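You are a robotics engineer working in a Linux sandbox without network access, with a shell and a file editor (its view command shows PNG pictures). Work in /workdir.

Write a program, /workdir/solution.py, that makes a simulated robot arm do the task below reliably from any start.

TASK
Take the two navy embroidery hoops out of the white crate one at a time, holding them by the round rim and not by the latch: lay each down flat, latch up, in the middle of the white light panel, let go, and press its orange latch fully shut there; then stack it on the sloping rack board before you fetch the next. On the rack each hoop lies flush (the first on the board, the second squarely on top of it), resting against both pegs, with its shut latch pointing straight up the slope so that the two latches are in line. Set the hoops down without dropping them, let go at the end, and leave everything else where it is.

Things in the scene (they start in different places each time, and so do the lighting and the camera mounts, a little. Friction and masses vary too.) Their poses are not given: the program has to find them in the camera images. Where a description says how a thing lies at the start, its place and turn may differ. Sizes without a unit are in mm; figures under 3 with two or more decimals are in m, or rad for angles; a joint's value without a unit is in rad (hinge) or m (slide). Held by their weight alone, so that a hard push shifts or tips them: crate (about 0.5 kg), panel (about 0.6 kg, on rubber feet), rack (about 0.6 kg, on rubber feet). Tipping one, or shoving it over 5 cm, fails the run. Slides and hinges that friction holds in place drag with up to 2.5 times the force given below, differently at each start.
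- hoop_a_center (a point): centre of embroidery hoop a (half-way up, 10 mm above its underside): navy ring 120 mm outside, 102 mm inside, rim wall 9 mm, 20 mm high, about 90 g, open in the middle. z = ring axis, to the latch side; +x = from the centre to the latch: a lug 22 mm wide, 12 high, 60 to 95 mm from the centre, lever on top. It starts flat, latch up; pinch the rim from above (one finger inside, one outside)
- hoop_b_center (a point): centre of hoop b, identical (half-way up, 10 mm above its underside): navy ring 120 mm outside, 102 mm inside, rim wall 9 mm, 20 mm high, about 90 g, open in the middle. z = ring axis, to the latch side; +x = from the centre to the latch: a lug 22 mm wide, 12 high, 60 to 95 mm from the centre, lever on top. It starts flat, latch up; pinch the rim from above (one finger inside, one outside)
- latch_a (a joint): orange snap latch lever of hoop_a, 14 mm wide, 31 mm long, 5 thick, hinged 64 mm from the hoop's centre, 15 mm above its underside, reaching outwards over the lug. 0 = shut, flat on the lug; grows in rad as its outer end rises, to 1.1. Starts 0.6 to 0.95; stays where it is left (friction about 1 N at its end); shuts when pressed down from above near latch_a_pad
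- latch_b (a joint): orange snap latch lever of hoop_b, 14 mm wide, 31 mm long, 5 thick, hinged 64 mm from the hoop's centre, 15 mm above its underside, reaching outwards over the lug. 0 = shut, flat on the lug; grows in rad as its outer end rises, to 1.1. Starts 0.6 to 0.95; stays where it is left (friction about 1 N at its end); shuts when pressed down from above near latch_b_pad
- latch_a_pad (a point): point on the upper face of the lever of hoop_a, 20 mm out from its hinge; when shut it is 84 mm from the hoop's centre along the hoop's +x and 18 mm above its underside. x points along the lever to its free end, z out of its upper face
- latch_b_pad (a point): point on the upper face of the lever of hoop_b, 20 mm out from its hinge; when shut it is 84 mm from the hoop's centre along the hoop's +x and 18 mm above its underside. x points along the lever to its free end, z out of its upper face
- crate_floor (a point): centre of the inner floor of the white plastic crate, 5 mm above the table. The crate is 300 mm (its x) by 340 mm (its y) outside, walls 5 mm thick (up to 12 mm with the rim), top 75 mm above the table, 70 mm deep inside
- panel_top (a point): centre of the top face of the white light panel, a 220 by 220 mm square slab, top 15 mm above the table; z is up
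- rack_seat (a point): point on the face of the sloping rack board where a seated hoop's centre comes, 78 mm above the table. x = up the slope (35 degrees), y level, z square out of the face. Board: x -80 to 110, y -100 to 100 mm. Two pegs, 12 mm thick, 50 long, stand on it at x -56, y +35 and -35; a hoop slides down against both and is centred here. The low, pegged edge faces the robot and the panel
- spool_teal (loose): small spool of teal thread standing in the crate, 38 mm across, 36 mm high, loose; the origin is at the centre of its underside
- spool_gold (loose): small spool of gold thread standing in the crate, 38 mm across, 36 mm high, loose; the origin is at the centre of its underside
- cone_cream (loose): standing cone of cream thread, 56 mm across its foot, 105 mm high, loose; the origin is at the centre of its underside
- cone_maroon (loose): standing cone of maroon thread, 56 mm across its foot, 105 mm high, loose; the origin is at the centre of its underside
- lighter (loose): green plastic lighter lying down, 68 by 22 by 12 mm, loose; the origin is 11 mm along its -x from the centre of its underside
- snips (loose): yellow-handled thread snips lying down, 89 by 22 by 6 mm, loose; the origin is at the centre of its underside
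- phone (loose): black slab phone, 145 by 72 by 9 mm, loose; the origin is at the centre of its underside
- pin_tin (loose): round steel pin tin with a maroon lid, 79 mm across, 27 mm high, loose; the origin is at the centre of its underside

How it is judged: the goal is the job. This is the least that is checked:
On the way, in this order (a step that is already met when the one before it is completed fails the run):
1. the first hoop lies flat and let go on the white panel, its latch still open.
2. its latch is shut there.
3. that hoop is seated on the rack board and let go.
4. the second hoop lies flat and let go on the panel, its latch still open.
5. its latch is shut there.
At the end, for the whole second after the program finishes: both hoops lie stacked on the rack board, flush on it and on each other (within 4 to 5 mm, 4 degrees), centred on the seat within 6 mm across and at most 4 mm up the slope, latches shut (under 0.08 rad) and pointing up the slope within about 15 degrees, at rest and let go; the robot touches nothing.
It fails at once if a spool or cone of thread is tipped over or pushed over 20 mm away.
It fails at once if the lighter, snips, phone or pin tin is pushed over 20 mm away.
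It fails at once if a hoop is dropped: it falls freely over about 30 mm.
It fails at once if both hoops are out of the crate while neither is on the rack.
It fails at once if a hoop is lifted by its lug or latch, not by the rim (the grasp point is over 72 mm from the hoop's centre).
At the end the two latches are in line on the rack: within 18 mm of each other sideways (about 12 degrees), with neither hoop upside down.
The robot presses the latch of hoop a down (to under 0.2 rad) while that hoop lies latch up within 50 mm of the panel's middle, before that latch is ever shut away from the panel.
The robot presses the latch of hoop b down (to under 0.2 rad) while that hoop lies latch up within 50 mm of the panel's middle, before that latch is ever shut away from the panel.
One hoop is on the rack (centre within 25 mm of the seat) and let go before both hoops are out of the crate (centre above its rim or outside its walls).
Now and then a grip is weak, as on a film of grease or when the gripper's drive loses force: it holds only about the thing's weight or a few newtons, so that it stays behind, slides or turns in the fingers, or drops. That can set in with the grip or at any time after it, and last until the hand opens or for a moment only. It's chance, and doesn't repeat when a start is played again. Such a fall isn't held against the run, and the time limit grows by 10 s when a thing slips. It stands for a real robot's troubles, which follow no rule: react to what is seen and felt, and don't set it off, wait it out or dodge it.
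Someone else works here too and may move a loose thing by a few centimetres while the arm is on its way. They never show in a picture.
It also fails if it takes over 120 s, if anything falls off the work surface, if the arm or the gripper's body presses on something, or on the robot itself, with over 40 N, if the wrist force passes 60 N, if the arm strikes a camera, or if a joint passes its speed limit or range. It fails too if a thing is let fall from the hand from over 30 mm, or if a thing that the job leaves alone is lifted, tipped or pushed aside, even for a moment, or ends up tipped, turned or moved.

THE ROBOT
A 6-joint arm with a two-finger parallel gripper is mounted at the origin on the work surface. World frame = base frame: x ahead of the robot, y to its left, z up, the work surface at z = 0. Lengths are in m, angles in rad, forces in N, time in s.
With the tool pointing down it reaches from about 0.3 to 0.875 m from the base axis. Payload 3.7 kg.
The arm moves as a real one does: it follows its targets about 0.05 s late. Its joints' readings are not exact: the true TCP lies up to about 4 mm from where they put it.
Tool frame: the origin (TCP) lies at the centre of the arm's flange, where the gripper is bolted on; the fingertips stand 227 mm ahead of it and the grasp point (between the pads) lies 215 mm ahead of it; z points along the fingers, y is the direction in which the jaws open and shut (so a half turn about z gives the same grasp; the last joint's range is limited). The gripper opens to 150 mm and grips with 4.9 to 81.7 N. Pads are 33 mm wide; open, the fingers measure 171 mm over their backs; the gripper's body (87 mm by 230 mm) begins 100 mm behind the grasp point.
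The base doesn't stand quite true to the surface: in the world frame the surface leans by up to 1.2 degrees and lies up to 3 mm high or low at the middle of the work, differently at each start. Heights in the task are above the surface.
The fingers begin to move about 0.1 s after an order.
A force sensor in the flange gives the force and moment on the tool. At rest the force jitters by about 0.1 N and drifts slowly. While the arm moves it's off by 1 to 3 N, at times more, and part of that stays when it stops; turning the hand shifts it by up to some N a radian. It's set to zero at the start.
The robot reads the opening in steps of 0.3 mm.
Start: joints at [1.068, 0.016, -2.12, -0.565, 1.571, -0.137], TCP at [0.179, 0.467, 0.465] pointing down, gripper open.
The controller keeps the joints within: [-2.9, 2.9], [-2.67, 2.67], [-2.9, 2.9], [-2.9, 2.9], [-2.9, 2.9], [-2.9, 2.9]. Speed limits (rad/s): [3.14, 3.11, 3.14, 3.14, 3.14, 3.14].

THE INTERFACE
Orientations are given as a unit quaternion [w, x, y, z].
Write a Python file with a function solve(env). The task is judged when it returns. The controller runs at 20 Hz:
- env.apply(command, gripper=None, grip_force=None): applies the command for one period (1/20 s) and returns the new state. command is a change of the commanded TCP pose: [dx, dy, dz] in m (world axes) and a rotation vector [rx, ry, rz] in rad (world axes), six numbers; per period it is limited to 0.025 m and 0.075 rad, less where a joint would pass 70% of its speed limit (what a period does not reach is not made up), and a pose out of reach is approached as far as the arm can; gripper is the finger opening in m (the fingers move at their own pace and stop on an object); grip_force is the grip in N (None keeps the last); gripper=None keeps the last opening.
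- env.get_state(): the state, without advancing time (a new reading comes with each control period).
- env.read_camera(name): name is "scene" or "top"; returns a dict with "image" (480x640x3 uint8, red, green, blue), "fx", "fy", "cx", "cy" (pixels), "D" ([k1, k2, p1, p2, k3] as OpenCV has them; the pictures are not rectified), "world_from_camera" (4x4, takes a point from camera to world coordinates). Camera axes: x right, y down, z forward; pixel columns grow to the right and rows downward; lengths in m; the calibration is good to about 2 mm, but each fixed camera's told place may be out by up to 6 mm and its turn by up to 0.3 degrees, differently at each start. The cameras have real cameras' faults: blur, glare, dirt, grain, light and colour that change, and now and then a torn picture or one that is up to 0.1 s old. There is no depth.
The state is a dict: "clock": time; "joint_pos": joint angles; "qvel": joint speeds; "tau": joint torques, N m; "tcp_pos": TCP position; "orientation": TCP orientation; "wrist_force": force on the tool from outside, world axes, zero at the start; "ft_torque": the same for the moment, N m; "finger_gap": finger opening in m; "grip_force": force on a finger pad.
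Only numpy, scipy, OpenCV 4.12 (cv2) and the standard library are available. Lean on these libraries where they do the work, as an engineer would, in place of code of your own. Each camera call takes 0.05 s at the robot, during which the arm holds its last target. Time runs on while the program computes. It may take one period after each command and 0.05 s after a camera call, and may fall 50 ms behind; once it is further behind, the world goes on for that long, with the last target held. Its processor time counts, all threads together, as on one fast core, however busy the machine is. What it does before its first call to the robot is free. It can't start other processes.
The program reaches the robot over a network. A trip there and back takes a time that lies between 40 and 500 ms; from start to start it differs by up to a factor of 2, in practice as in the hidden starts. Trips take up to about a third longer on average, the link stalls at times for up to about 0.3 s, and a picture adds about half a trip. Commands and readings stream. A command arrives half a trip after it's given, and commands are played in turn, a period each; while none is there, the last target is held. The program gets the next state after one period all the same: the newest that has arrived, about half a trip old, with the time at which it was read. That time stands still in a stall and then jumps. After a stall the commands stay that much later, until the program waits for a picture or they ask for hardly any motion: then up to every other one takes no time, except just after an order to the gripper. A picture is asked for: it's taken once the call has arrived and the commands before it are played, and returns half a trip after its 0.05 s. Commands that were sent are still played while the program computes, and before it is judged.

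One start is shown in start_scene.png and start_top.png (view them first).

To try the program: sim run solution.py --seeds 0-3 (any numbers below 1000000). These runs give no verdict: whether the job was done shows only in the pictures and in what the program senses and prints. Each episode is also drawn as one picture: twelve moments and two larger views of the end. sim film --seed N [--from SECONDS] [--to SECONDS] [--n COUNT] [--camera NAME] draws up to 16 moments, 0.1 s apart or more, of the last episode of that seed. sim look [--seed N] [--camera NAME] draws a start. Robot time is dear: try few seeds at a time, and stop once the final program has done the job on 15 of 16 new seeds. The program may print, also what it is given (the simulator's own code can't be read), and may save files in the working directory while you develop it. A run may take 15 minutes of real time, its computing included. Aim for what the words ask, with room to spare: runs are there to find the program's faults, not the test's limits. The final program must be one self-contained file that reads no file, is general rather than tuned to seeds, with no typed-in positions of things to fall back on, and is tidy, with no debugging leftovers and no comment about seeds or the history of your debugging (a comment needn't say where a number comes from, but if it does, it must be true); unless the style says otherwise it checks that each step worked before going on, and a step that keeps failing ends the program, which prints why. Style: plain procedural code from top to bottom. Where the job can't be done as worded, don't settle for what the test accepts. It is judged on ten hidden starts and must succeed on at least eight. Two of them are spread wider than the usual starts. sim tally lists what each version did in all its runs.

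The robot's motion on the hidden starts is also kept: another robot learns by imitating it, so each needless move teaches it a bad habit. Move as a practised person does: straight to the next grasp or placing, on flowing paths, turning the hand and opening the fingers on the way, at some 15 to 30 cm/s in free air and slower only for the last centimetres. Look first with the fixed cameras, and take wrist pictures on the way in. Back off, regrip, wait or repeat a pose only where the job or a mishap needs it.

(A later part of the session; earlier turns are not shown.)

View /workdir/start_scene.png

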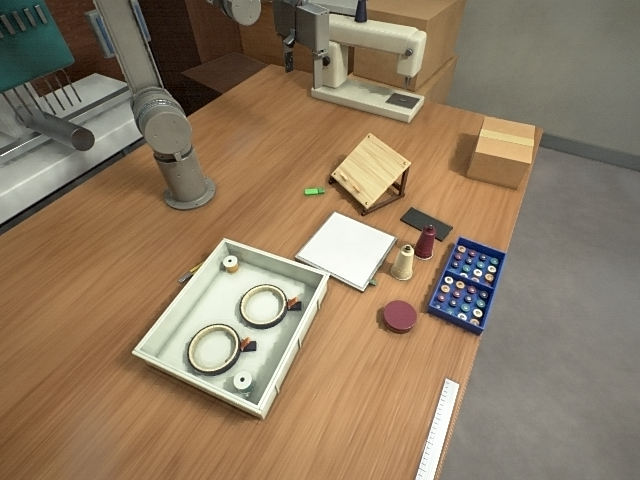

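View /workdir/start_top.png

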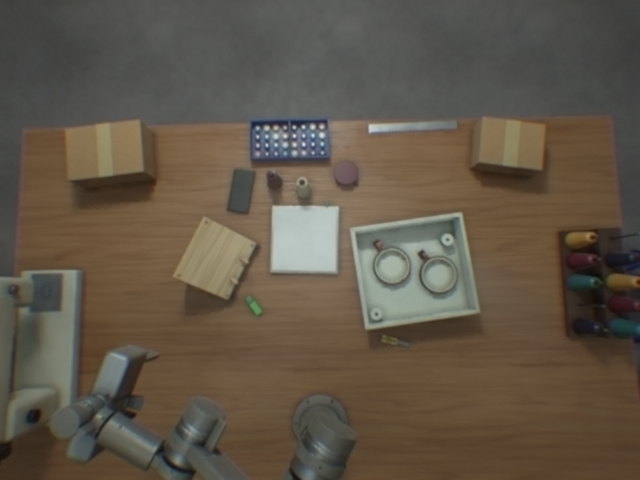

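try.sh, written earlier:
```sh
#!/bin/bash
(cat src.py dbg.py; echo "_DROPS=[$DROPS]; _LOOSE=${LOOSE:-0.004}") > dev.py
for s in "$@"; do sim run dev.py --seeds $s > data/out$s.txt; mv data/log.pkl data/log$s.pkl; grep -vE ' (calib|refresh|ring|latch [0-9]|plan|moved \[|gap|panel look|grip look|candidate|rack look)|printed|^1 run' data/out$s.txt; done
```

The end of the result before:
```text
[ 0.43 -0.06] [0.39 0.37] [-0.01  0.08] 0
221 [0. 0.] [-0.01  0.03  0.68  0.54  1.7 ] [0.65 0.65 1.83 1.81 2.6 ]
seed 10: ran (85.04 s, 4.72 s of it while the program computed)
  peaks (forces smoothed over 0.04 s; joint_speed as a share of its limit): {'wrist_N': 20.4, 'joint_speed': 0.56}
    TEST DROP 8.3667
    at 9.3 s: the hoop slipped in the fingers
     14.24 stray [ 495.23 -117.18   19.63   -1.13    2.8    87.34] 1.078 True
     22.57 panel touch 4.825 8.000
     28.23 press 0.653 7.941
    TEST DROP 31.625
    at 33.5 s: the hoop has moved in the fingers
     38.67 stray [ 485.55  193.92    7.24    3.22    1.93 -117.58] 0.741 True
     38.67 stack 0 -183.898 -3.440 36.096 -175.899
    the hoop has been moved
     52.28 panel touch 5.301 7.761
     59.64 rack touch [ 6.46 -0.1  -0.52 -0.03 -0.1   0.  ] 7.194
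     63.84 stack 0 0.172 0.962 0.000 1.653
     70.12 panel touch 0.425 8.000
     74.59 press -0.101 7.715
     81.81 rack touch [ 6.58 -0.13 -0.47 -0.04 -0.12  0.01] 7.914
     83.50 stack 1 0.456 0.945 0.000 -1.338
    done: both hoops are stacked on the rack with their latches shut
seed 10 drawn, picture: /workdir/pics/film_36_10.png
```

```bash
cd /workdir && ls && wc -l src.py && sed -n 1,470p src.py
```

```bash
cd /workdir && sed -n 470,1000p src.py; cat try.sh; cat dbg.py
```

```text
data
dbg.py
dev.py
e1.py
e1_body.py
fits.pkl
grab.py
head.py
lib.py
m1.png
m2.png
mot.py
o0.png
o1.png
o2.png
o3.png
ortho.py
pics
shots.py
solution.py
src.py
start_scene.png
start_top.png
t1.py
t10.py
t11.py
t12.py
t13.py
t14.py
t15.py
t2.py
t3.py
t4.py
t5.py
t6.py
t7.py
t8.py
t9.py
tail.py
tr.py
try.sh
vis.py
z1.png
z2.png
1142 src.py
"""Take two embroidery hoops from the crate, shut their latches on the panel and stack them on the rack.

Things are found by fitting their outlines to the pictures of the two fixed cameras. The cameras' mounts and
the lean of the table are refined from those fits and from what the hand touches.

A pose is a 4x4 matrix. A hoop's frame is at the centre of its underside, with x towards the latch. The hand's
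frame is between the fingertips, with z back along the fingers and y along the jaws. Paths are made of
vectors [x, y, z, tilt about x, tilt about y, yaw]. All that is known about the run is kept in the dict `w`.
A step that goes wrong raises RuntimeError; the hoop is then looked for and the job taken up from there.
"""
import cv2
import numpy as np
from scipy.optimize import approx_fprime, least_squares, minimize
from scipy.spatial.transform import Rotation

cv2.setNumThreads(1)

PERIOD = 0.05
FINGER_LENGTH, BODY_START = 0.227, 0.112     # from the fingertips to the flange and to the gripper's body
JOINT_LIMITS = np.array([2.9, 2.67, 2.9, 2.9, 2.9, 2.9])
SAG = 0.002                                  # the fingertips tend to be this much lower than the readings say
HOOP_RADIUS, RIM_RADIUS, HOOP_HEIGHT, LATCH_TOP = 0.060, 0.0555, 0.020, 0.018
FLOOR_HEIGHT, PANEL_HEIGHT, SEAT_HEIGHT = 0.005, 0.015, 0.078
SLOPE = np.radians(35)
CRUISE_HEIGHT = 0.135                        # a held hoop clears the thread cones
HOVER = 0.08                                 # the fingertips clear the crate's rim
RACK_HOVER = 0.072                           # a held hoop clears the pegs
FAST, BRISK, NEAR = 0.28, 0.21, 0.12
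TURN_RATE, TILT_RATE, JOINT_RATE = 1.25, 0.7, 1.75
OPEN_GAP = 0.040
OPEN_HAND = dict(gripper=OPEN_GAP)
SHUT_HAND = dict(gripper=0.0, grip_force=40.0)
EASE_GRIP = dict(grip_force=7.0)             # lets the rim give way in the pads when it meets a surface
MAX_REPEATS, MAX_MISHAPS, LAST_RETRY_TIME = 4, 8, 105.0

CAMERAS = ("scene", "top")
WHITE, YELLOW, ORANGE, LIGHT = range(4)      # the channels in which edges are sought
OPEN, SHUT, EITHER = (0.6, 0.95), (0.0,), (0.0, 0.5, 0.95)  # lever angles to look for
RING_SEEN, LATCH_SEEN, THING_SEEN = 0.55, 0.85, 0.85        # least scores that count as a sighting
HOOP_TOP = (0.0, 0.0, HOOP_HEIGHT)


# ---------------------------------------------------------------- geometry

def rot(vector):
    return cv2.Rodrigues(np.array(vector, float))[0]


def pose(position, rotation=np.eye(3)):
    T = np.eye(4)
    T[:3, :3], T[:3, 3] = rotation, position
    return T


def flat(x, y, yaw, z=0.0):
    return pose([x, y, z], rot([0, 0, yaw]))


def transform(T, points):
    return np.asarray(points) @ T[:3, :3].T + T[:3, 3]


def relative(frame, T):
    return np.linalg.inv(frame) @ T


def wrap(angle):
    return (angle + np.pi) % (2 * np.pi) - np.pi


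def to_pose(q):
    return pose(q[:3], rot([q[3], q[4], 0]) @ rot([0, 0, q[5]]))


def to_vector(T, near_yaw=0.0):
    axis = np.array([-T[1, 2], T[0, 2], 0.0])
    tilt = axis * np.arctan2(np.linalg.norm(axis), T[2, 2]) / max(np.linalg.norm(axis), 1e-9)
    x = rot(-tilt) @ T[:3, 0]
    return np.r_[T[:3, 3], tilt[:2], near_yaw + wrap(np.arctan2(x[1], x[0]) - near_yaw)]


def backed(q, distance):
    """The hand pose q drawn back along the fingers."""
    return np.r_[transform(to_pose(q), [0, 0, distance]), q[3:]]


def at_least(q, height):
    return np.r_[q[:2], max(q[2], height), q[3:]]


def grid_of(*axes):
    return np.stack(np.meshgrid(*axes, indexing="ij"), -1).reshape(-1, len(axes))


SEAT = pose([0, 0, SEAT_HEIGHT], rot([0, -SLOPE, 0]))
WORK_AREA, WORK_REACH = pose([0.54, 0, 0]), (0.34, 0.72)  # the part of the table within the arm's reach


# ---------------------------------------------------------------- outline models

def rectangle(x0, x1, half_width, count):
    s = (np.arange(count) + 0.5) / count
    xs, ys, one = x0 + (x1 - x0) * s, half_width * (2 * s - 1), np.ones(count)
    points = np.vstack([np.c_[xs, half_width * one], np.c_[xs, -half_width * one],
                        np.c_[x0 * one, ys], np.c_[x1 * one, ys]])
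    return points, np.repeat([[0, 1], [0, -1], [-1, 0], [1, 0]], count, axis=0)


def circle(radius, count):
    angles = np.linspace(0, 2 * np.pi, count, endpoint=False)
    normals = np.c_[np.cos(angles), np.sin(angles)]
    return radius * normals, normals


def prism(shape, top, depth, channel, sign, frame=np.eye(4)):
    """Edge samples round a prism; sign is +1 if the channel is higher inside it than outside."""
    points, normals = shape
    count, R = len(points), frame[:3, :3]
    return dict(points=transform(frame, np.c_[points, np.full(count, top)]),
                normals=normals @ R[:, :2].T,
                tangents=np.c_[-normals[:, 1], normals[:, 0]] @ R[:, :2].T,
                drop=np.tile(-depth * R[:, 2], (count, 1)),
                channel=np.full(count, channel), sign=np.full(count, sign))


def join(*parts):
    return {key: np.concatenate([part[key] for part in parts]) for key in parts[0]}


def select(model, keep):
    return {key: value[keep] for key, value in model.items()}


def panel_model(count):
    return prism(rectangle(-0.11, 0.11, 0.11, count), PANEL_HEIGHT, 0.012, WHITE, 1)


def crate_model(count):
    model = prism(rectangle(-0.157, 0.157, 0.177, count), 0.075, 0.075, WHITE, 1)
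    return dict(model, drop=model["drop"] - 0.007 * model["normals"])  # the walls stand inside the rim


def rack_model(count):
    return prism(rectangle(-0.08, 0.11, 0.1, count), 0.0, 0.0, YELLOW, 1, SEAT)


def ring_model(count, hoops=1):
    """The cream lining inside the navy band, and the wall of a pile of hoops against whatever lies behind it."""
    return join(prism(circle(RIM_RADIUS, 2 * count), HOOP_HEIGHT, 0.0, LIGHT, 1),
                prism(circle(HOOP_RADIUS, count), HOOP_HEIGHT, hoops * HOOP_HEIGHT, LIGHT, -1))


def latch_model(angle):
    """The orange lever and the free edges of the dark lug under it."""
    hinge = pose([0.064, 0, 0.015], rot([0, -angle, 0]))
    lug = prism(rectangle(0.066, 0.095, 0.011, 7), 0.012, 0.012, LIGHT, -1)
    return join(prism(rectangle(0.0, 0.031, 0.007, 6), 0.003, 0.005, ORANGE, 1, hinge),
                select(lug, lug["normals"][:, 0] > -0.5))


MODELS = dict(panel=panel_model, crate=crate_model, rack=rack_model)
MARK_HEIGHTS = dict(panel=PANEL_HEIGHT, crate=0.075, rack=SEAT_HEIGHT)
PIXEL_ERRORS = dict(panel=0.7, crate=1.5, rack=0.4)
RING, COARSE_RING = ring_model(48), ring_model(14)
SPOOL = join(prism(circle(0.005, 16), 0.036, 0.0, LIGHT, -1), prism(circle(0.019, 8), 0.036, 0.0, LIGHT, 1))


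# ---------------------------------------------------------------- fitting outlines to pictures

def look(w, name):
    """Take a picture and turn it into contrast-normalised gradients, one block of rows per channel."""
    shot = w["env"].read_camera(name)
    w["state"] = w["env"].get_state()
    w["readings"].append(w["state"])
    take_up_slack(w)
    r, g, b = cv2.split(cv2.GaussianBlur(shot["image"].astype(np.float32), (0, 0), 0.7) + 20)
    table_hue = float(np.median((g / r)[120:360:4, 160:480:4]))
    gradients = []
    for channel, noise in ((cv2.log(b / r), 0.004), (g - table_hue * r, 0.3), (r - g, 0.5), (r + g + b, 2.0)):
        gx, gy = (cv2.Sobel(channel, cv2.CV_32F, *order, scale=1 / 8) for order in ((1, 0), (0, 1)))
        contrast = cv2.sqrt(cv2.blur(gx * gx + gy * gy, (15, 15)) + noise ** 2)
        gradients.append(cv2.merge([gx / contrast, gy / contrast]))
    told = pose([0, 0, SAG]) @ shot["world_from_camera"]
    camera = w["cameras"].setdefault(name, dict(told=told, pose=told, distortion=shot["D"],
                                                focal=(shot["fx"], shot["fy"]), centre=(shot["cx"], shot["cy"])))
    return dict(name=name, camera=camera, gradients=np.vstack(gradients), rows=len(r), hand=to_pose(w["hand"]))


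def project(camera, points):
    p = (points - camera["pose"][:3, 3]) @ camera["pose"][:3, :3]
    xy = p[..., :2] / p[..., 2:]
    r2 = xy[..., :1] ** 2 + xy[..., 1:] ** 2
    k1, k2 = camera["distortion"][:2]
    return xy * (1 + r2 * (k1 + r2 * k2)) * camera["focal"] + camera["centre"]


def gradient_at(view, pixels, channel):
    u = pixels[..., 0].astype(np.float32)
    v = (np.clip(pixels[..., 1], 0, view["rows"] - 1) + view["rows"] * channel).astype(np.float32)
    return cv2.remap(view["gradients"], np.atleast_2d(u), np.atleast_2d(v), cv2.INTER_CUBIC).reshape(u.shape + (2,))


def silhouette(camera, model, T):
    """The model's outline as the camera sees it: world points, pixels and the gradient directions expected there."""
    to_eye = (camera["pose"][:3, 3] - T[:3, 3]) @ T[:3, :3] - model["points"]
    facing = (to_eye * model["normals"]).sum(1) > 0
    above = (to_eye * model["drop"]).sum(1) <= 0
    local = model["points"] + model["drop"] * (facing == above)[:, None]
    points = transform(T, np.stack([local, local + 0.001 * model["tangents"]]))
    pixels, ahead = project(camera, points)
    du, dv = (ahead - pixels).T
    return points[0], pixels, np.c_[dv, -du] * (np.where(above, 1, -1) * model["sign"] / np.hypot(du, dv))[:, None]


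def in_sight(camera, hand, points):
    """Which points the gripper's body, its side bracket and its fingers leave visible to the camera."""
    local, eye = ((p - hand[:3, 3]) @ hand[:3, :3] for p in (points, camera["pose"][:3, 3]))
    visible = np.ones(len(points), bool)
    for low, high in (((-0.044, -0.115, BODY_START), (0.044, 0.115, FINGER_LENGTH)),
                      ((-0.095, -0.022, 0.125), (0.0, 0.022, 0.17)),
                      ((-0.017, -0.022, 0.0), (0.017, 0.022, BODY_START))):
        a, b = (low - local) / (eye - local), (high - local) / (eye - local)
        visible &= np.maximum(np.minimum(a, b).max(1), 0) > np.maximum(a, b).min(1)
    return visible


def score(view, model, T):
    """How well the picture shows the model at T: about 0 for nothing, over 1 for a clear match."""
    _, pixels, directions = silhouette(view["camera"], model, T)
    return float((gradient_at(view, pixels, model["channel"]) * directions).sum()) / len(pixels)


def search(views, model, base, reach, step, attitudes=(np.eye(4),)):
    """Score the model in each attitude at each place within `reach` (x, y) on the plane `base`.

    Returns the scores (attitude by place), averaged over the views, and the places.
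    """
    nx, ny = (2 * round(r / step) + 1 for r in reach)
    pad = int(np.linalg.norm(model["points"], axis=1).max() / step) + 3
    xs, ys = (step * (np.arange(-pad, n + pad) - n // 2) for n in (nx, ny))
    plane = transform(base, grid_of(xs, ys, [0.0])).reshape(len(xs), len(ys), 3)
    scores = np.zeros((len(attitudes), nx, ny), np.float32)
    for view in views:
        levels = {}
        for layer, attitude in zip(scores, attitudes):
            points, _, directions = silhouette(view["camera"], model, base @ attitude)
            cells = np.rint(transform(np.linalg.inv(base), points) / step).astype(int)
            total = np.zeros_like(layer)
            for (i, j, k), (du, dv), channel in zip(cells, directions, model["channel"]):
                if (k, channel) not in levels:
                    pixels = project(view["camera"], plane + k * step * base[:3, 2])
                    levels[k, channel] = cv2.split(np.clip(gradient_at(view, pixels, channel), -1.5, 1.5))
                gu, gv = (g[pad + i:pad + i + nx, pad + j:pad + j + ny] for g in levels[k, channel])
                total += cv2.addWeighted(gu, du, gv, dv, 0)
            # Dilating lets the views disagree by a cell.
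            layer += (0.9 * cv2.dilate(total, np.ones((3, 3))) + 0.1 * total) / (len(cells) * len(views))
    return dict(scores=scores.reshape(len(attitudes), -1), places=plane[pad:-pad, pad:-pad].reshape(-1, 3),
                base=base, attitudes=attitudes)


def best_of(found):
    attitude, place = np.unravel_index(found["scores"].argmax(), found["scores"].shape)
    return pose(found["places"][place], found["base"][:3, :3]) @ found["attitudes"][attitude]


def rule_out(found, point, radius):
    found["scores"][:, np.linalg.norm(found["places"][:, :2] - point[:2], axis=1) < radius] = -1


def turns(start, stop, step):
    return [flat(0, 0, yaw) for yaw in np.radians(np.arange(start, stop, step))]


def climb(objective, start, steps):
    """Maximise locally; returns the parameters and the value."""
    start, steps, n = np.array(start, float), np.array(steps), len(start)
    simplex = np.vstack([np.zeros(n), np.eye(n)]) - 1 / (n + 1)
    fit = minimize(lambda d: -objective(start + d * steps), np.zeros(n), method="Nelder-Mead",
                   options=dict(initial_simplex=simplex, xatol=0.05, fatol=1, maxfev=60 * n))
    return start + fit.x * steps, -fit.fun


def fit_outline(view, model, T, reach, turning=True):
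    """Slide and turn the model in its own plane, up to about `reach`, to where it matches best."""
    free = 3 if turning else 2
    visible = in_sight(view["camera"], view["hand"], silhouette(view["camera"], model, T)[0])
    if visible.mean() > 0.25:
        model = select(model, visible)

    def moved(d):
        return T @ flat(d[0], d[1], d[2] if turning else 0.0)

    def objective(d):
        return score(view, model, moved(d))

    offsets = np.linspace(-reach, reach, 2 * round(reach / 0.004) + 1)
    start = max(grid_of(offsets, offsets, [0.0]), key=objective)
    d, value = climb(objective, start[:free], (0.003, 0.003, 0.04)[:free])
    return moved(d), value


def fit_latch(views, T, reach, angles):
    """Turn the hoop by up to `reach` to where the latch shows, with its lever within the span of `angles`.

    Returns the pose, the lever's angle and the score.
    """
    def objective(turn, model):
        return np.mean([score(view, model, T @ flat(0, 0, turn)) for view in views])

    def limited(angle):
        return float(np.clip(angle, min(angles), max(angles)))

    models = {angle: latch_model(angle) for angle in angles}
    start = max(grid_of(np.linspace(-reach, reach, 2 * round(reach / 0.07) + 1), angles),
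                key=lambda c: objective(c[0], models[c[1]]))
    (turn, angle), value = climb(lambda c: objective(c[0], latch_model(limited(c[1]))), start, (0.04, 0.2))
    return T @ flat(0, 0, turn), limited(angle), value


def fit_hoop(view, T, reach, turn, angles, ring=RING):
    """Find a hoop within `reach` of the pose T, in the same plane; returns its pose and its lever's angle.

    The pose is None if no ring shows. If no latch shows, the hoop keeps its turn and the angle is None.
    """
    if reach > 0.012:
        T = best_of(search([view], COARSE_RING, T, (reach, reach), 0.004))
    T, ring_score = fit_outline(view, ring, T, min(reach, 0.008), turning=False)
    note("ring", ring_score)  # DEV
    if ring_score < RING_SEEN:
        return None, None
    turned, angle, latch_score = fit_latch([view], T, turn, angles)
    note("  latch", latch_score, angle, to_vector(relative(T, turned))[5] * 57.3)  # DEV
    return (turned, angle) if latch_score > LATCH_SEEN else (T, None)


def see_hoop(w, T, reach, turn, angles, complaint):
    """Picture and fit a hoop, twice if the first picture is spoilt; returns the view, the pose and the lever's angle."""
    for _ in range(2):
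        view = look(w, "scene")
        hoop, angle = fit_hoop(view, T, reach, turn, angles)
        if hoop is not None:
            return view, hoop, angle
    raise RuntimeError(complaint)


# ---------------------------------------------------------------- calibration

def add_mark(w, point, height):
    """A landmark near `point`, at `height` over the table (None if that is unknown)."""
    at = transform(np.linalg.inv(w["table"]), point)
    mark = dict(at=np.r_[at[:2], at[2] if height is None else height], lies=height is not None, seen={},
                felt=np.zeros(3), weights=np.zeros((3, 3)))
    w["marks"].append(mark)
    return mark


def add_sighting(mark, view, point, pixel_error):
    mark["seen"][view["name"]] = project(view["camera"], point), pixel_error


def add_touch(mark, T, errors):
    """The hand has felt the landmark at the origin of T, with these errors along T's axes."""
    mark["felt"], mark["weights"] = T[:3, 3], (T[:3, :3] / errors).T


def calibrate(w):
    """Adjust the cameras' mounts, the table's plane and the landmarks to agree with all that was seen and felt.

    Returns the largest misfit, as a multiple of its expected error.
    """
    marks = w["marks"]
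    start, felt, weights = (np.array([mark[key] for mark in marks]) for key in ("at", "felt", "weights"))
    freedom = np.array([[0.1, 0.1, 0.0 if mark["lies"] else 0.1] for mark in marks])
    priors = np.r_[np.tile(np.repeat([0.003, 0.0025], 3), 2), 0.003, 0.009, 0.009]
    sightings = {name: [np.array(column) for column in zip(*((i, *mark["seen"][name])
                        for i, mark in enumerate(marks) if name in mark["seen"]))] for name in CAMERAS}

    def adopt(x):
        errors = x[:15] * priors
        for name, (shift, turn) in zip(CAMERAS, errors[:12].reshape(2, 2, 3)):
            camera = w["cameras"][name]
            camera["pose"] = camera["told"] @ pose(shift, rot(turn))
        w["table"] = pose(w["middle"] + [0, 0, SAG + errors[12]], rot([*errors[13:], 0])) @ pose(-w["middle"])
        return start + x[15:].reshape(-1, 3) * freedom

    def residuals(x):
        on_table = adopt(x)
        points = transform(w["table"], on_table)
        misfits = [np.einsum("nij,nj->ni", weights, points - felt).ravel()]
        for name, columns in sightings.items():
            if columns:
                index, pixels, errors = columns
                misfits.append(((project(w["cameras"][name], points[index]) - pixels) / errors[:, None]).ravel())
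        misfit = np.concatenate(misfits)
        return np.r_[x, misfit / (1 + (misfit / 2.5) ** 2) ** 0.25]  # outliers count for less

    fit = least_squares(residuals, np.zeros(15 + start.size), lambda x: approx_fprime(x, residuals, 1e-5),
                        method="lm", ftol=1e-3)
    for mark, at in zip(marks, adopt(fit.x)):
        mark["at"] = at
    note("calib", fit.x[12:15] * [3, .51, .51], np.abs(fit.fun).max())  # DEV
    return np.abs(fit.fun).max()


def calibrate_on_hoop(w, view, seen, hand, held, height):
    """Use a hoop that is, or just was, in the hand as a landmark; returns where it is after the calibration.

    The pads fix its place along the jaws, but only roughly across them.
    """
    top = hand @ pose(transform(held, HOOP_TOP))
    mark = add_mark(w, top[:3, 3], None if height is None else height + HOOP_HEIGHT)
    add_sighting(mark, view, transform(seen, HOOP_TOP), 0.3)
    add_touch(mark, top, (0.005, 0.001, 0.001 if height is None else 1.0))
    calibrate(w)
    return pose(transform(w["table"], mark["at"]), seen[:3, :3]) @ pose([0, 0, -HOOP_HEIGHT])


def feel_height(w, point, height, error):
    """The hand has felt that `point` is `height` over the table."""
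    add_touch(add_mark(w, point, height), pose(point), (0.001, 0.001, error))


def laid_at(w, T, height):
    """The pose T, set level at `height` over the table."""
    x, y, _, _, _, yaw = to_vector(relative(w["table"], T))
    return w["table"] @ flat(x, y, yaw, height)


def place_of(w, name):
    mark, yaw = w["things"][name]
    return w["table"] @ flat(*mark["at"][:2], yaw)


def seat_of(w, level):
    return place_of(w, "rack") @ SEAT @ pose([0, 0, level * HOOP_HEIGHT])


def rack_yaw(w):
    return w["things"]["rack"][1]


# ---------------------------------------------------------------- finding things

def sight_thing(w, views, name, T, reach):
    """Fit the crate, the panel or the rack near the pose T and make it a landmark."""
    centre, yaw = [0, 0, MARK_HEIGHTS[name]], to_vector(T)[5]
    fits = [(view, *fit_outline(view, MODELS[name](24), T, reach)) for view in views]
    fits = [(view, fitted) for view, fitted, value in fits if value > THING_SEEN]
    if not fits:
        raise RuntimeError(f"the {name} is not to be seen")
    mark = add_mark(w, transform(T, centre), centre[2])
    for view, fitted in fits:
        add_sighting(mark, view, transform(fitted, centre), PIXEL_ERRORS[name])
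    w["things"][name] = mark, np.mean([to_vector(fitted, yaw)[5] for _, fitted in fits])


def survey(w):
    """Find everything, and calibrate the cameras against each other."""
    views = [look(w, name) for name in CAMERAS]
    w["marks"] = []
    found = search(views, crate_model(6), w["table"] @ WORK_AREA, WORK_REACH, 0.006, turns(-90, 90, 3))
    sight_thing(w, views, "crate", best_of(found), 0.012)
    found = search(views, panel_model(6), w["table"] @ WORK_AREA, WORK_REACH, 0.006, turns(-45, 45, 5))
    rule_out(found, place_of(w, "crate")[:3, 3], 0.23)
    sight_thing(w, views, "panel", best_of(found), 0.012)
    w["middle"] = place_of(w, "panel")[:3, 3] * [1, 1, 0]

    floor = pose([0, 0, FLOOR_HEIGHT])
    found = search(views, COARSE_RING, place_of(w, "crate") @ floor, (0.1, 0.12), 0.004)
    rings = []
```

```text
    rings = []
    for _ in range(2):
        T = best_of(found)
        rule_out(found, T[:3, 3], 0.1)
        rings.append(add_mark(w, transform(T, HOOP_TOP), FLOOR_HEIGHT + HOOP_HEIGHT))
        for view in views:
            fitted, value = fit_outline(view, RING, T, 0.008, turning=False)
            if value > RING_SEEN:
                add_sighting(rings[-1], view, transform(fitted, HOOP_TOP), 0.3)
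        if not rings[-1]["seen"]:
            raise RuntimeError("two hoops are not to be seen in the crate")
    calibrate(w)

    found = search(views, rack_model(6), w["table"] @ WORK_AREA, WORK_REACH, 0.006, turns(-120, 121, 5))
    for name in ("crate", "panel"):
        rule_out(found, place_of(w, name)[:3, 3], 0.18)
    for scores, attitude in zip(found["scores"], found["attitudes"]):  # it slopes up away from robot and panel
        scores[(found["places"] - w["middle"] / 2) @ attitude[:3, 0] < 0] = -1
    sight_thing(w, views, "rack", best_of(found), 0.008)
    misfit = calibrate(w)

    crate = place_of(w, "crate")
    hoops = [fit_latch(views, w["table"] @ flat(*mark["at"][:2], 0, FLOOR_HEIGHT), np.pi, OPEN)[0] for mark in rings]
    hoops.sort(key=lambda T: np.linalg.norm(T[:3, 3] - w["middle"]))
    w["waiting"] = [relative(crate, hoop) for hoop in hoops]
    found = search(views, SPOOL, crate @ floor, (0.135, 0.155), 0.002)
    for hoop in hoops:
        rule_out(found, hoop[:3, 3], 0.075)
        rule_out(found, transform(hoop, [0.08, 0, 0]), 0.028)
    w["spools"] = []
    for _ in range(2):
        spool = best_of(found)
        rule_out(found, spool[:3, 3], 0.036)
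        w["spools"].append(relative(crate, spool))
    return misfit


def shifted(w, view, name):
    """The new pose of the crate, the panel or the rack if the view shows it to have been moved, else None."""
    before, model = place_of(w, name), MODELS[name](24)
    found = search([view], MODELS[name](6), before, (0.06, 0.06), 0.005, turns(-16, 17, 4))
    now, value = fit_outline(view, model, best_of(found), 0.004)
    change = to_vector(relative(before, now))
    note("refresh", name, change[[0, 1, 5]] * [1e3, 1e3, 57], value)  # DEV
    if value < THING_SEEN or (np.linalg.norm(change[:2]) < 0.007 and abs(change[5]) < 0.05):
        return None
    return now if value > score(view, model, before) + 0.3 else None


def refresh(w, view, *names):
    """Follow whichever of these things has been moved, once a second picture bears it out."""
    for name in names:
        if shifted(w, view, name) is not None:
            view = look(w, "scene")
            now = shifted(w, view, name)
            if now is not None:
                print(f"the {name} has been moved")
                sight_thing(w, [view], name, now, 0.0)
                calibrate(w)


def is_seated(w, hoop, level):
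    """Whether this pose is at that level of the rack, against the pegs and with the latch up the slope."""
    if hoop is None:
        return False
    up, across, height, tilt_x, tilt_y, yaw = to_vector(relative(seat_of(w, level), hoop))
    note("stack", level, up * 1e3, across * 1e3, height * 1e3, yaw * 57.3)  # DEV
    return (abs(up) < 0.0055 and abs(across) < 0.007 and abs(height) < 0.006
            and np.hypot(tilt_x, tilt_y) < 0.1 and abs(yaw) < 0.18)


def shows_seated(w, view, level):
    return is_seated(w, fit_hoop(view, seat_of(w, level), 0.008, 0.5, SHUT, ring_model(48, level + 1))[0], level)


def erase_hoop(view, hoop):
    """Wipe a known hoop's lining from the view, so that a search passes it by."""
    outline = project(view["camera"], transform(hoop, np.c_[circle(RIM_RADIUS, 48)[0], np.full(48, HOOP_HEIGHT)]))
    light = view["gradients"][LIGHT * view["rows"]:]
    cv2.polylines(light, [np.int32(np.rint(outline))], True, (0, 0), 3)


def fit_free_hoop(views, T, ring=RING):
    """Fit a hoop near T in all its degrees of freedom; returns its score, its pose and whether it is latch up."""
    def scores(q):
        return [score(view, ring, to_pose(np.r_[q, 0])) for view in views]

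    q, _ = climb(lambda q: np.mean(scores(q)), to_vector(T)[:5], (0.004, 0.004, 0.005, 0.1, 0.1))
    value, T = min(scores(q)), to_pose(np.r_[q, 0])  # a straight edge can pass for a ring, but only from one camera
    note("candidate", q * [1e3, 1e3, 1e3, 57, 57], np.array(scores(q)))  # DEV
    if value < 0.4:
        return 0.0, T, True
    hoop, _, upright = fit_latch(views, T, np.pi, EITHER)
    overturned = fit_latch(views, T @ pose(HOOP_TOP, rot([np.pi, 0, 0])), np.pi, EITHER)[2]
    note("  candidate latch", upright, overturned)  # DEV
    return (value + max(upright, overturned)) / 2, hoop, upright > overturned - 0.1


def search_free_hoop(views, base, reach, tilts, rests):
    """Search for a hoop at these tilts, with its lowest point at these heights; returns the likeliest fits."""
    attitudes = [pose([0, 0, rest + HOOP_RADIUS * np.sin(tilt)], rot([*(tilt * direction), 0]))
                 for tilt in np.radians(tilts) for direction in circle(1.0, max(1, round(42 * np.sin(tilt))))[0]
                 for rest in rests]
    found = search(views, COARSE_RING, base, reach, 0.004, attitudes)
    fits = []
    for _ in range(8):
        T = best_of(found)
        rule_out(found, T[:3, 3], 0.01)
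        fits.append(fit_free_hoop(views, T))
    return fits


def find_stray(w, views):
    """Find the hoop being worked on: on the rack's seat, about flat anywhere, or tilted near where it was lost."""
    seat = seat_of(w, w["stacked"])
    value, hoop, upright = fit_free_hoop(views, seat, ring_model(48, w["stacked"] + 1))
    if value < 0.65 or abs(relative(seat, hoop)[2, 3]) > 0.008:
        for view in views:
            for other in [place_of(w, "crate") @ other for other in w["waiting"]] + [seat_of(w, 0)] * w["stacked"]:
                erase_hoop(view, other)
        fits = search_free_hoop(views, w["table"] @ WORK_AREA, WORK_REACH, (0, 8), (0.002, 0.008, 0.015))
        if max(fit[0] for fit in fits) < 0.9:
            fits += search_free_hoop(views, laid_at(w, pose(w["lost_at"]), 0.0), (0.2, 0.2), range(0, 49, 8),
                                     np.arange(0.002, 0.075, 0.008))
        value, hoop, upright = max(fits, key=lambda fit: fit[0])
    note("stray", to_vector(hoop) * [1e3, 1e3, 1e3, 57, 57, 57], value, upright)  # DEV
    if value < 0.62:
        raise RuntimeError("the hoop is nowhere to be seen")
    if not upright:
        raise RuntimeError("the hoop lies upside down")
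    if in_crate(w, hoop):
        return laid_at(w, hoop, FLOOR_HEIGHT)
    return laid_at(w, hoop, PANEL_HEIGHT) if mid_panel(w, hoop) else hoop


def lies_flat_on(w, hoop, name, height, reach):
    """Whether the hoop lies level at `height`, within `reach` of the middle of the crate or the panel."""
    x, y, z, tilt_x, tilt_y, _ = to_vector(relative(place_of(w, name), hoop))
    return np.hypot(x, y) < reach and abs(z - height) < 0.006 and np.hypot(tilt_x, tilt_y) < 0.07


def in_crate(w, hoop):
    return lies_flat_on(w, hoop, "crate", FLOOR_HEIGHT, 0.14)


def mid_panel(w, hoop):
    """Near enough the panel's middle for the lug to be supported."""
    return lies_flat_on(w, hoop, "panel", PANEL_HEIGHT, 0.022)


# ---------------------------------------------------------------- motion

def measured_hand(w):
    state = w["state"]
    R = Rotation.from_quat(np.roll(state["orientation"], -1)).as_matrix()
    T = pose(state["tcp_pos"] + FINGER_LENGTH * R[:, 2], R * [1, -1, -1])
    return to_vector(T, state["joint_pos"][0] - state["joint_pos"][5])


def joints_for(q):
    """The joint angles for the hand pose q. The link lengths were fitted to the arm's own readings."""
    shoulder_height, upper_arm, forearm, wrist_link, wrist_offset, flange = 0.2746, 0.4156, 0.3268, 0.2126, 0.0682, 0.05
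    hand = to_pose(q)
    wrist = transform(hand, [0, 0, FINGER_LENGTH + flange])
    base = np.arctan2(wrist[1], wrist[0]) - np.arcsin(wrist_offset / np.hypot(*wrist[:2]))
    wrist, x, up = np.array([wrist, hand[:3, 0], hand[:3, 2]]) @ rot([0, 0, base])
    pitch = np.arctan2(-up[0], up[2])
    link = np.array([np.cos(pitch), 0, np.sin(pitch)])
    out, _, rise = wrist - wrist_link * link - [0, 0, shoulder_height]
    elbow = -np.arccos(np.clip((out ** 2 + rise ** 2 - upper_arm ** 2 - forearm ** 2) / (2 * upper_arm * forearm), -1, 1))
    shoulder = np.arctan2(out, rise) + np.arctan2(forearm * np.sin(elbow), upper_arm + forearm * np.cos(elbow))
    roll = base - q[5] + wrap(-np.arctan2(x @ np.cross(up, link), x @ link) - base + q[5])
    return np.array([base, shoulder, elbow, elbow - shoulder - pitch + np.pi / 2, np.pi / 2 - np.arcsin(up[1]), roll])


def joint_room(*poses):
    """How far, over these hand poses, the joints stay from their limits and the elbow from nearly straight."""
    joints = np.array([joints_for(q) for q in poses])
    return min((JOINT_LIMITS - abs(joints)).min(), -joints[:, 2].max() - 0.5)


def take_up_slack(w):
    """At rest, adopt the measured pose if the controller has fallen short of what was commanded."""
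    measured = measured_hand(w)
    error = measured - w["hand"]
    if abs(w["state"]["qvel"]).max() < 0.1 and (np.linalg.norm(error[:3]) > 0.004 or abs(error[3:]).max() > 0.03):
        note("SLACK", error * 1e3)  # DEV
        w["hand"] = measured


def step(w, q, order=None):
    """Command the hand pose q, and perhaps the gripper, for one period."""
    before, after = to_pose(w["hand"]), to_pose(q)
    shift = transform(after, [0, 0, FINGER_LENGTH]) - transform(before, [0, 0, FINGER_LENGTH])
    turn = Rotation.from_matrix(after[:3, :3] @ before[:3, :3].T).as_rotvec()
    clock = w["state"]["clock"]
    w["state"] = w["env"].apply(np.r_[shift, turn], **(order or {}))
    w["hand"] = q
    w["sent"].append(q)
    w["grip"] = (order or {}).get("grip_force", w["grip"])
    w["fresh"] = w["state"]["clock"] > clock
    if w["fresh"]:
        w["readings"].append(w["state"])
        # The lag is the age, in periods, of the command that the reading matches while the hand moves briskly.
        sent = np.array(w["sent"][:-20:-1])[:, :3]
        age = np.linalg.norm(sent - measured_hand(w)[:3], axis=1).argmin()
        if 0 < age < len(sent) - 1 and np.linalg.norm(sent[age + 1] - sent[age - 1]) > 0.006:
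            w["lag"] += 0.4 * (age - w["lag"])


def hold(w, periods, order=None):
    for i in range(periods):
        step(w, w["hand"], None if i else order)


def force_rise(w):
    """The wrist force less its level over the last half second or so, which takes out the sensor's drift."""
    return w["state"]["wrist_force"] - np.median([s["wrist_force"] for s in w["readings"][-14:]], axis=0)


def check_hold(w):
    """Raise if the held hoop has slipped, or if the grip has gone weak while it can still be put straight back."""
    if w["held"] is None or w["held_gap"] is None:
        return
    if abs(w["state"]["finger_gap"] - w["held_gap"]) > 0.004:
        raise RuntimeError("the hoop slipped in the fingers")
    if above_pickup(w) and max(s["grip_force"] for s in w["readings"][-2:]) < 0.3 * w["grip"]:
        raise RuntimeError("the grip has gone weak")


def above_pickup(w):
    return np.linalg.norm(relative(to_pose(w["pickup"]), to_pose(w["hand"]))[:2, 3]) < 0.01


def move(w, *legs):
    """Go through the legs (hand pose, speed[, gripper order on setting out]) without stopping, rounding the corners.

    With a hoop in the hand it is the hoop's centre that travels straight.
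    """
    pivot = np.zeros(3) if w["held"] is None else w["held"][:3, 3]
    corners = np.array([np.r_[transform(to_pose(q), pivot), q[3:]] for q in [w["hand"]] + [leg[0] for leg in legs]])

    def hand_at(q):
        return np.r_[transform(to_pose(q), -pivot), q[3:]]

    knots, times, orders = [corners[0]], [0.0], {}
    for a, b, (_, speed, *order) in zip(corners, corners[1:], legs):
        if order:
            orders[round(times[-1] / PERIOD)] = order[0]
        duration = max(np.linalg.norm((b - a)[:3]) / speed, np.linalg.norm((b - a)[3:5]) / TILT_RATE,
                       abs(b[5] - a[5]) / TURN_RATE, 0.01)
        pieces = np.linspace(a, b, 2 + int(duration / 0.15))
        swings = abs(np.diff([joints_for(hand_at(q)) for q in pieces], axis=0)).max(1)
        knots += list(pieces[1:])
        times += list(times[-1] + np.cumsum(np.maximum(duration / len(swings), swings / JOINT_RATE)))
    window = np.hanning(11)[1:-1]
    ticks = np.arange(2 - len(window), int(times[-1] / PERIOD) + len(window) + 1) * PERIOD
    path = [np.convolve(np.interp(ticks, times, c), window / window.sum(), "valid") for c in np.transpose(knots)]
    for i, q in enumerate(np.transpose(path)):
        step(w, hand_at(q), orders.get(i))
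        check_hold(w)
        if i > w["lag"] + 8 and np.linalg.norm(force_rise(w)) > 22:
            step(w, w["hand"] + np.r_[np.clip(measured_hand(w) - w["hand"], -0.012, 0.012)[:3], 0, 0, 0])
            raise RuntimeError("the hand ran into something")


def feel(w, distance, overshoot, force):
    """Creep along the fingers until the force rises, then unload; returns the hand's pose at contact.

    The arm is stiff and the readings are late, so the pace is set by the overshoot that the contact can bear,
    and the hand waits while no reading comes.
    """
    axis = to_pose(w["hand"])[:3, 2]
    end = w["hand"][:3] @ axis - distance
    while w["hand"][:3] @ axis > end:
        step(w, backed(w["hand"], -overshoot / w["lag"] if w["fresh"] else 0.0))
        check_hold(w)
        if force_rise(w) @ axis > force:
            touched = measured_hand(w)
            step(w, backed(w["hand"], (touched - w["hand"])[:3] @ axis))
            return touched
    raise RuntimeError("the hand met no resistance where it should have")


def travel(w, q, order, *then):
    """Finish leaving the last place, fly over everything on the table to the hand pose q, and go on from there."""
    legs, w["leaving"] = w["leaving"], []
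    start = legs[-1][0] if legs else w["hand"]
    lead = start[:2] - q[:2]
    if np.linalg.norm(lead) > 0.15:
        entry = np.r_[q[:2] + 0.05 * lead / np.linalg.norm(lead), max(q[2], CRUISE_HEIGHT - 0.01), q[3:]]
        # Bow the path outwards if the straight way passes too near the base for the elbow.
        for bow in np.arange(0, 0.1, 0.02):
            via = start + 0.3 * (entry - start)
            via[:2] *= 1 + bow / np.hypot(*via[:2])
            if joint_room(*np.linspace(start, via, 5)[1:], *np.linspace(via, entry, 8)) > 0.03:
                break
        move(w, *legs, (via, FAST, order), (entry, FAST), (q, FAST), *then)
    else:
        move(w, *legs, (q, BRISK, order), *then)


# ---------------------------------------------------------------- choosing a grasp

def grasp_pose(hoop, bearing, side, depth):
    """The hand astride the rim at `bearing` from the latch, its fingertips `depth` over the hoop's underside."""
    return hoop @ flat(0, 0, bearing) @ flat(RIM_RADIUS, 0, side * np.pi / 2, depth)


HAND_POINTS = np.vstack([
    grid_of([-0.0165, 0, 0.0165], np.outer([-1, 1], [OPEN_GAP / 2, OPEN_GAP / 2 + 0.011]).ravel(),
            np.arange(0, BODY_START, 0.015)),
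    grid_of([-0.044, 0, 0.044], np.linspace(-0.115, 0.115, 13), [BODY_START, BODY_START + 0.04])])


def hand_room(w, hand):
    """How far the open hand stays from the table, the crate, the rack and what lies in and on them."""
    points = transform(hand, HAND_POINTS)

    def local(T):
        return transform(np.linalg.inv(T), points).T

    def post(T, radius, height):
        x, y, z = local(T)
        return np.maximum(np.hypot(x, y) - radius, z - height).min()

    crate, seat = place_of(w, "crate"), seat_of(w, 0)
    x, y, z = local(crate)
    room = [np.maximum(abs(np.maximum(abs(x) - 0.149, abs(y) - 0.169)) - 0.004, z - 0.075).min(), z.min() + 0.012]
    x, y, z = local(seat)
    room.append(np.maximum(np.maximum(abs(x - 0.015) - 0.095, abs(y) - 0.1), z + 0.012).min())
    room += [post(seat @ pose([-0.056, y, 0]), 0.006, 0.05) for y in (-0.035, 0.035)]
    room += [post(crate @ spool, 0.019, 0.036) for spool in w["spools"]]
    for hoop in w["waiting"]:
        room += [post(crate @ hoop, HOOP_RADIUS, HOOP_HEIGHT), post(crate @ hoop @ pose([0.082, 0, 0]), 0.017, 0.042)]
    return min(room)


def spot_on_panel(w):
    """Where a hoop is laid: in the middle of the panel, already turned as it will lie on the rack."""
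    return w["table"] @ flat(*w["things"]["panel"][0]["at"][:2], rack_yaw(w), PANEL_HEIGHT)


def plan_grasp(w, hoop, depth):
    """Choose a grasp that has room, leaves the hoop in sight and needs little turning of the hand.

    Returns the hand's pose and the yaw at which it will lay the hoop on the panel.
    """
    turn = wrap(rack_yaw(w) - to_vector(hoop)[5])
    outline = transform(hoop, np.vstack([np.c_[circle(HOOP_RADIUS, 12)[0], np.full(12, HOOP_HEIGHT)],
                                         grid_of([0.07, 0.095], [-0.012, 0, 0.012], [HOOP_HEIGHT])]))
    options = []
    for bearing in np.radians(np.arange(45, 316, 11.25)):
        room = hand_room(w, grasp_pose(hoop, bearing, 1, depth))
        for side in (-1, 1):
            q = to_vector(grasp_pose(hoop, bearing, side, depth))
            roll = joints_for(q)[5]
            q[5] += roll - wrap(roll)
            hidden = 1 - in_sight(w["cameras"]["scene"], to_pose(backed(q, HOVER)), outline).mean()
            for t in (turn, turn - 2 * np.pi * np.sign(turn)):
                release = to_vector(grasp_pose(spot_on_panel(w), bearing, side, depth), q[5] + t)
                cramp = 300 * max(0.0, 0.016 - room) + 100 * max(0.0, 0.1 - joint_room(q, backed(q, HOVER), release))
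                turning = 0.3 * abs(q[5] - w["hand"][5]) + 0.5 * abs(t) + abs(release[5] - rack_yaw(w))
                options.append((cramp + 2.5 * hidden + turning, room, q, release[5], bearing))
    _, room, q, yaw, bearing = min(options, key=lambda option: option[0])
    note("plan", np.degrees([bearing, q[5], yaw]), room)  # DEV
    if room < 0.003:
        raise RuntimeError("there is no room for the fingers at the hoop's rim")
    return q, yaw


def plan_regrasp(w):
    """The grasp for the way to the rack: a quarter turn from the latch on the camera's far side, reach permitting."""
    options = []
    for bearing in np.radians([90, 67.5, 45, -90]):
        poses = [to_vector(grasp_pose(hoop, bearing, -np.sign(bearing), 0.005), rack_yaw(w))
                 for hoop in (w["hoop"], seat_of(w, 0), seat_of(w, 0) @ pose([0, 0, RACK_HOVER]))]
        options.append((min(joint_room(*poses), 0.05), poses[0]))
    return max(options, key=lambda option: option[0])[1]


# ---------------------------------------------------------------- the job

def take_hold(w, hoop):
    """Once the fingers have shut, check that the rim is between them, and note how the hoop sits in the hand."""
    for _ in range(30):
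        before, gap = (s["finger_gap"] for s in w["readings"][-2:])
        if w["state"]["grip_force"] > 20 or (gap < OPEN_GAP - 0.01 and abs(gap - before) < 0.0005):
            break
        hold(w, 1)
    note("gap", gap * 1e3, w["state"]["grip_force"])  # DEV
    if not 0.006 < gap < 0.018:
        raise RuntimeError(f"the fingers closed to {gap * 1000:.0f} mm, which is not the rim")
    w["pickup"] = measured_hand(w)
    x, y, z, _, _, yaw = to_vector(relative(to_pose(w["pickup"]), hoop))
    w["held"], w["held_gap"] = flat(x, np.sign(y) * (RIM_RADIUS - (gap - 0.008) / 2), yaw, z), gap


def let_go(w):
    w["held"] = None
    hold(w, 4, OPEN_HAND)


def hand_for(w, hoop, near_yaw):
    """The hand pose that puts the held hoop at `hoop`."""
    return to_vector(hoop @ np.linalg.inv(w["held"]), near_yaw)


def fetch(w):
    """Grasp the hoop where it lies; returns the hand's yaw for laying it on the panel."""
    depth = 0.006 if w["heights_felt"] and in_crate(w, w["hoop"]) else 0.008
    q, yaw = plan_grasp(w, w["hoop"], depth)
    travel(w, backed(q, HOVER), OPEN_HAND)
    for _ in range(3):
        view, hoop, _ = see_hoop(w, w["hoop"], 0.055, np.pi, EITHER, "the hoop is not where it was")
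        refresh(w, view, "panel", "rack")
        if w["unchecked"]:
            check_stack(w, view, "top")
        change = to_vector(relative(w["hoop"], hoop))
        note("moved", change * [1e3, 1e3, 1e3, 57, 57, 57])  # DEV
        moved = np.linalg.norm(change[:2]) > 0.008 or abs(change[5]) > 0.2
        if moved:
            print("the hoop has been moved")
            refresh(w, view, "crate")
        crate = place_of(w, "crate")
        for i, other in enumerate(w["waiting"]):
            seen, _ = fit_hoop(view, crate @ other, 0.05, 0.5, OPEN)
            if seen is not None:
                w["waiting"][i] = relative(crate, seen)
        q = to_vector(hoop @ relative(w["hoop"], to_pose(q)), q[5])
        w["hoop"] = hoop
        if not moved and hand_room(w, to_pose(q)) > 0.003:
            break
        q, yaw = plan_grasp(w, hoop, depth)
        move(w, (backed(q, HOVER), BRISK))
    move(w, (backed(q, 0.035), BRISK), (q, NEAR))
    hold(w, 6, SHUT_HAND)
    take_hold(w, w["hoop"])
    return yaw


def lay_on_panel(w, yaw):
    """Carry the held hoop to the middle of the panel, set it down and let go."""
    q = hand_for(w, spot_on_panel(w), yaw)
    margin = 0.004 if w["heights_felt"] else 0.005
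    if above_pickup(w) and lies_flat_on(w, w["hoop"], "panel", PANEL_HEIGHT, 0.05):
        legs = [(backed(w["hand"], 0.025), NEAR), (backed(q, 0.025), NEAR)]
    else:
        clear = backed(w["hand"], 0.07 if above_pickup(w) else 0.0)
        legs = [(clear, BRISK), (at_least(clear, CRUISE_HEIGHT), BRISK), (at_least(q, CRUISE_HEIGHT), FAST),
                (backed(q, 0.035), BRISK)]
    move(w, *legs, (backed(q, margin), NEAR, EASE_GRIP))
    touched = feel(w, 0.02, 0.002, 3.5)
    note("panel touch", (touched - q)[2] * 1e3, w["lag"])  # DEV
    w["laid"] = dict(hand=to_pose(touched), held=w["held"], pickup=w["pickup"], source=w["hoop"])
    w["hoop"] = laid_at(w, to_pose(touched) @ w["held"], PANEL_HEIGHT)
    let_go(w)
    w["leaving"] = [(backed(w["hand"], 0.045), BRISK)]


def shut_latch(w):
    """Press the lever down along its arc with the shut fingertips."""
    yaw = (w["hand"][5] + plan_regrasp(w)[5]) / 2

    def over_latch(radius, height):
        q = to_vector(w["hoop"] @ pose([radius, 0, height]))
        return np.r_[q[:5], yaw]

    travel(w, over_latch(0.074, 0.072), SHUT_HAND)
    view, hoop, _ = see_hoop(w, w["hoop"], 0.012, 0.6, EITHER, "the hoop does not lie flat on the panel")
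    note("panel look", to_vector(relative(w["hoop"], hoop)) * [1e3, 1e3, 1e3, 57, 57, 57])  # DEV
    laid, w["laid"] = w["laid"], None
    if laid:
        hoop = calibrate_on_hoop(w, view, hoop, laid["hand"], laid["held"], PANEL_HEIGHT)
    w["hoop"] = laid_at(w, hoop, PANEL_HEIGHT)
    refresh(w, view, "panel")
    if not mid_panel(w, w["hoop"]):
        raise RuntimeError("the hoop is not in the middle of the panel")

    margin = 0.0015 if w["heights_felt"] else 0.0055
    shut = over_latch(0.088, LATCH_TOP)
    move(w, (over_latch(0.077, 0.048), NEAR), (over_latch(0.081, 0.037), 0.06), (over_latch(0.086, 0.028), 0.05),
         (backed(shut, margin), 0.04))
    touched = feel(w, margin + 0.008, 0.0011, 4.5)
    note("press", (touched - shut)[2] * 1e3, w["lag"])  # DEV
    w["leaving"] = [(backed(w["hand"], 0.022), 0.15, OPEN_HAND)]
    if touched[2] - shut[2] > margin + 0.003:
        raise RuntimeError("the lever stopped short")
    w["pressed"] = True

    # The shut lever gives the panel's height; with the set-down, that gives the height of the crate's floor.
    if not w["heights_felt"]:
        feel_height(w, touched[:3], PANEL_HEIGHT + LATCH_TOP, 0.0004)
        if laid and in_crate(w, laid["source"]):
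            depth = laid["hand"][2, 3] - (touched[2] - LATCH_TOP)
            note("depth", depth * 1e3)  # DEV
            feel_height(w, laid["pickup"][:3] - [0, 0, depth], FLOOR_HEIGHT, 0.0008)
        w["heights_felt"] = True
        calibrate(w)
        w["hoop"] = laid_at(w, w["hoop"], PANEL_HEIGHT)


def regrasp(w):
    """Take the hoop by the rim again, and see how it sits in the hand and that its latch is shut."""
    q = plan_regrasp(w)
    travel(w, backed(q, 0.04), OPEN_HAND, (q, NEAR))
    hold(w, 8, SHUT_HAND)
    view, hoop, _ = see_hoop(w, w["hoop"], 0.008, 0.3, SHUT, "the hoop is not in the fingers")
    note("grip look", to_vector(relative(w["hoop"], hoop)) * [1e3, 1e3, 1e3, 57, 57, 57])  # DEV
    w["hoop"] = hoop
    if score(view, latch_model(0.7), hoop) > max(LATCH_SEEN, score(view, latch_model(0.0), hoop) + 0.3):
        w["pressed"] = False
        raise RuntimeError("the latch is still open")
    take_hold(w, hoop)


def stack(w):
    """Carry the held hoop to the rack, set it down just up the slope from the pegs and let it settle on them."""
    level = w["stacked"]

    def over_seat(up_slope, height):
        return hand_for(w, seat_of(w, 0) @ pose([up_slope, 0, height]), rack_yaw(w))

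    above = over_seat(0.012, RACK_HOVER)
    move(w, (backed(w["hand"], 0.06), BRISK),
         (at_least(w["hand"] + 0.15 * (above - w["hand"]), CRUISE_HEIGHT), FAST), (above, FAST))
    view, hoop, _ = see_hoop(w, to_pose(w["hand"]) @ w["held"], 0.008, 0.5, SHUT, "the hoop has moved in the fingers")
    hand = to_pose(measured_hand(w))
    change = to_vector(relative(hand @ w["held"], hoop))
    note("rack look", change * [1e3, 1e3, 1e3, 57, 57, 57])  # DEV
    if np.linalg.norm(change[:2]) > 0.009:
#!/bin/bash
(cat src.py dbg.py; echo "_DROPS=[$DROPS]; _LOOSE=${LOOSE:-0.004}") > dev.py
for s in "$@"; do sim run dev.py --seeds $s > data/out$s.txt; mv data/log.pkl data/log$s.pkl; grep -vE ' (calib|refresh|ring|latch [0-9]|plan|moved \[|gap|panel look|grip look|candidate|rack look)|printed|^1 run' data/out$s.txt; done

import pickle as _pk, time as _tm, os as _os, traceback as _tb
np.set_printoptions(precision=2, suppress=True, linewidth=200)
_W={}; _LOG=[]; _SHOTS=[]
def expose(w): _W['w']=w
def note(*a):
    print('%6.2f'%_W['w']['state']['clock'], *[('%.3f'%x if isinstance(x,(float,np.floating)) else x) for x in a]); _LOG.append(('note',a))
class _Env:
    def __init__(s,e): s.e=e; s.prev=None; s.n=0; s.k=0; s.back=-1
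    def get_state(s): return s.e.get_state()
    def apply(s,c,gripper=None,grip_force=None):
        w=_W['w']
        if w.get('held') is not None and w.get('held_gap') is not None:
            if s.prev is not w['pickup']: s.prev=w['pickup']; s.n+=1; s.k=0
            s.k+=1
            if (s.n,s.k) in _DROPS: gripper=w['held_gap']+_LOOSE; s.back=8; print('TEST DROP',w['state']['clock'])
        s.back-=1
        if s.back==0 and gripper is None and w.get('held') is not None: gripper=0.0
        st=s.e.apply(c,gripper=gripper,grip_force=grip_force); _LOG.append(('step',_W['w']['hand'].copy(),gripper,grip_force,st)); return st
    def read_camera(s,n):
        c=s.e.read_camera(n); w=_W['w']
        _SHOTS.append(dict(name=n,shot=c,state=s.e.get_state(),w={k:(_pk.loads(_pk.dumps(v)) if k in('cameras','table','things','hand','held','waiting','spools','marks','middle','hoop','stacked','lost_at') else None) for k,v in w.items()})); return c
_solve=solve
def solve(env):
    try: _solve(_Env(env))
    except Exception: print(_tb.format_exc())
    finally: _pk.dump((_LOG,_SHOTS),open('data/log.pkl','wb'))
```

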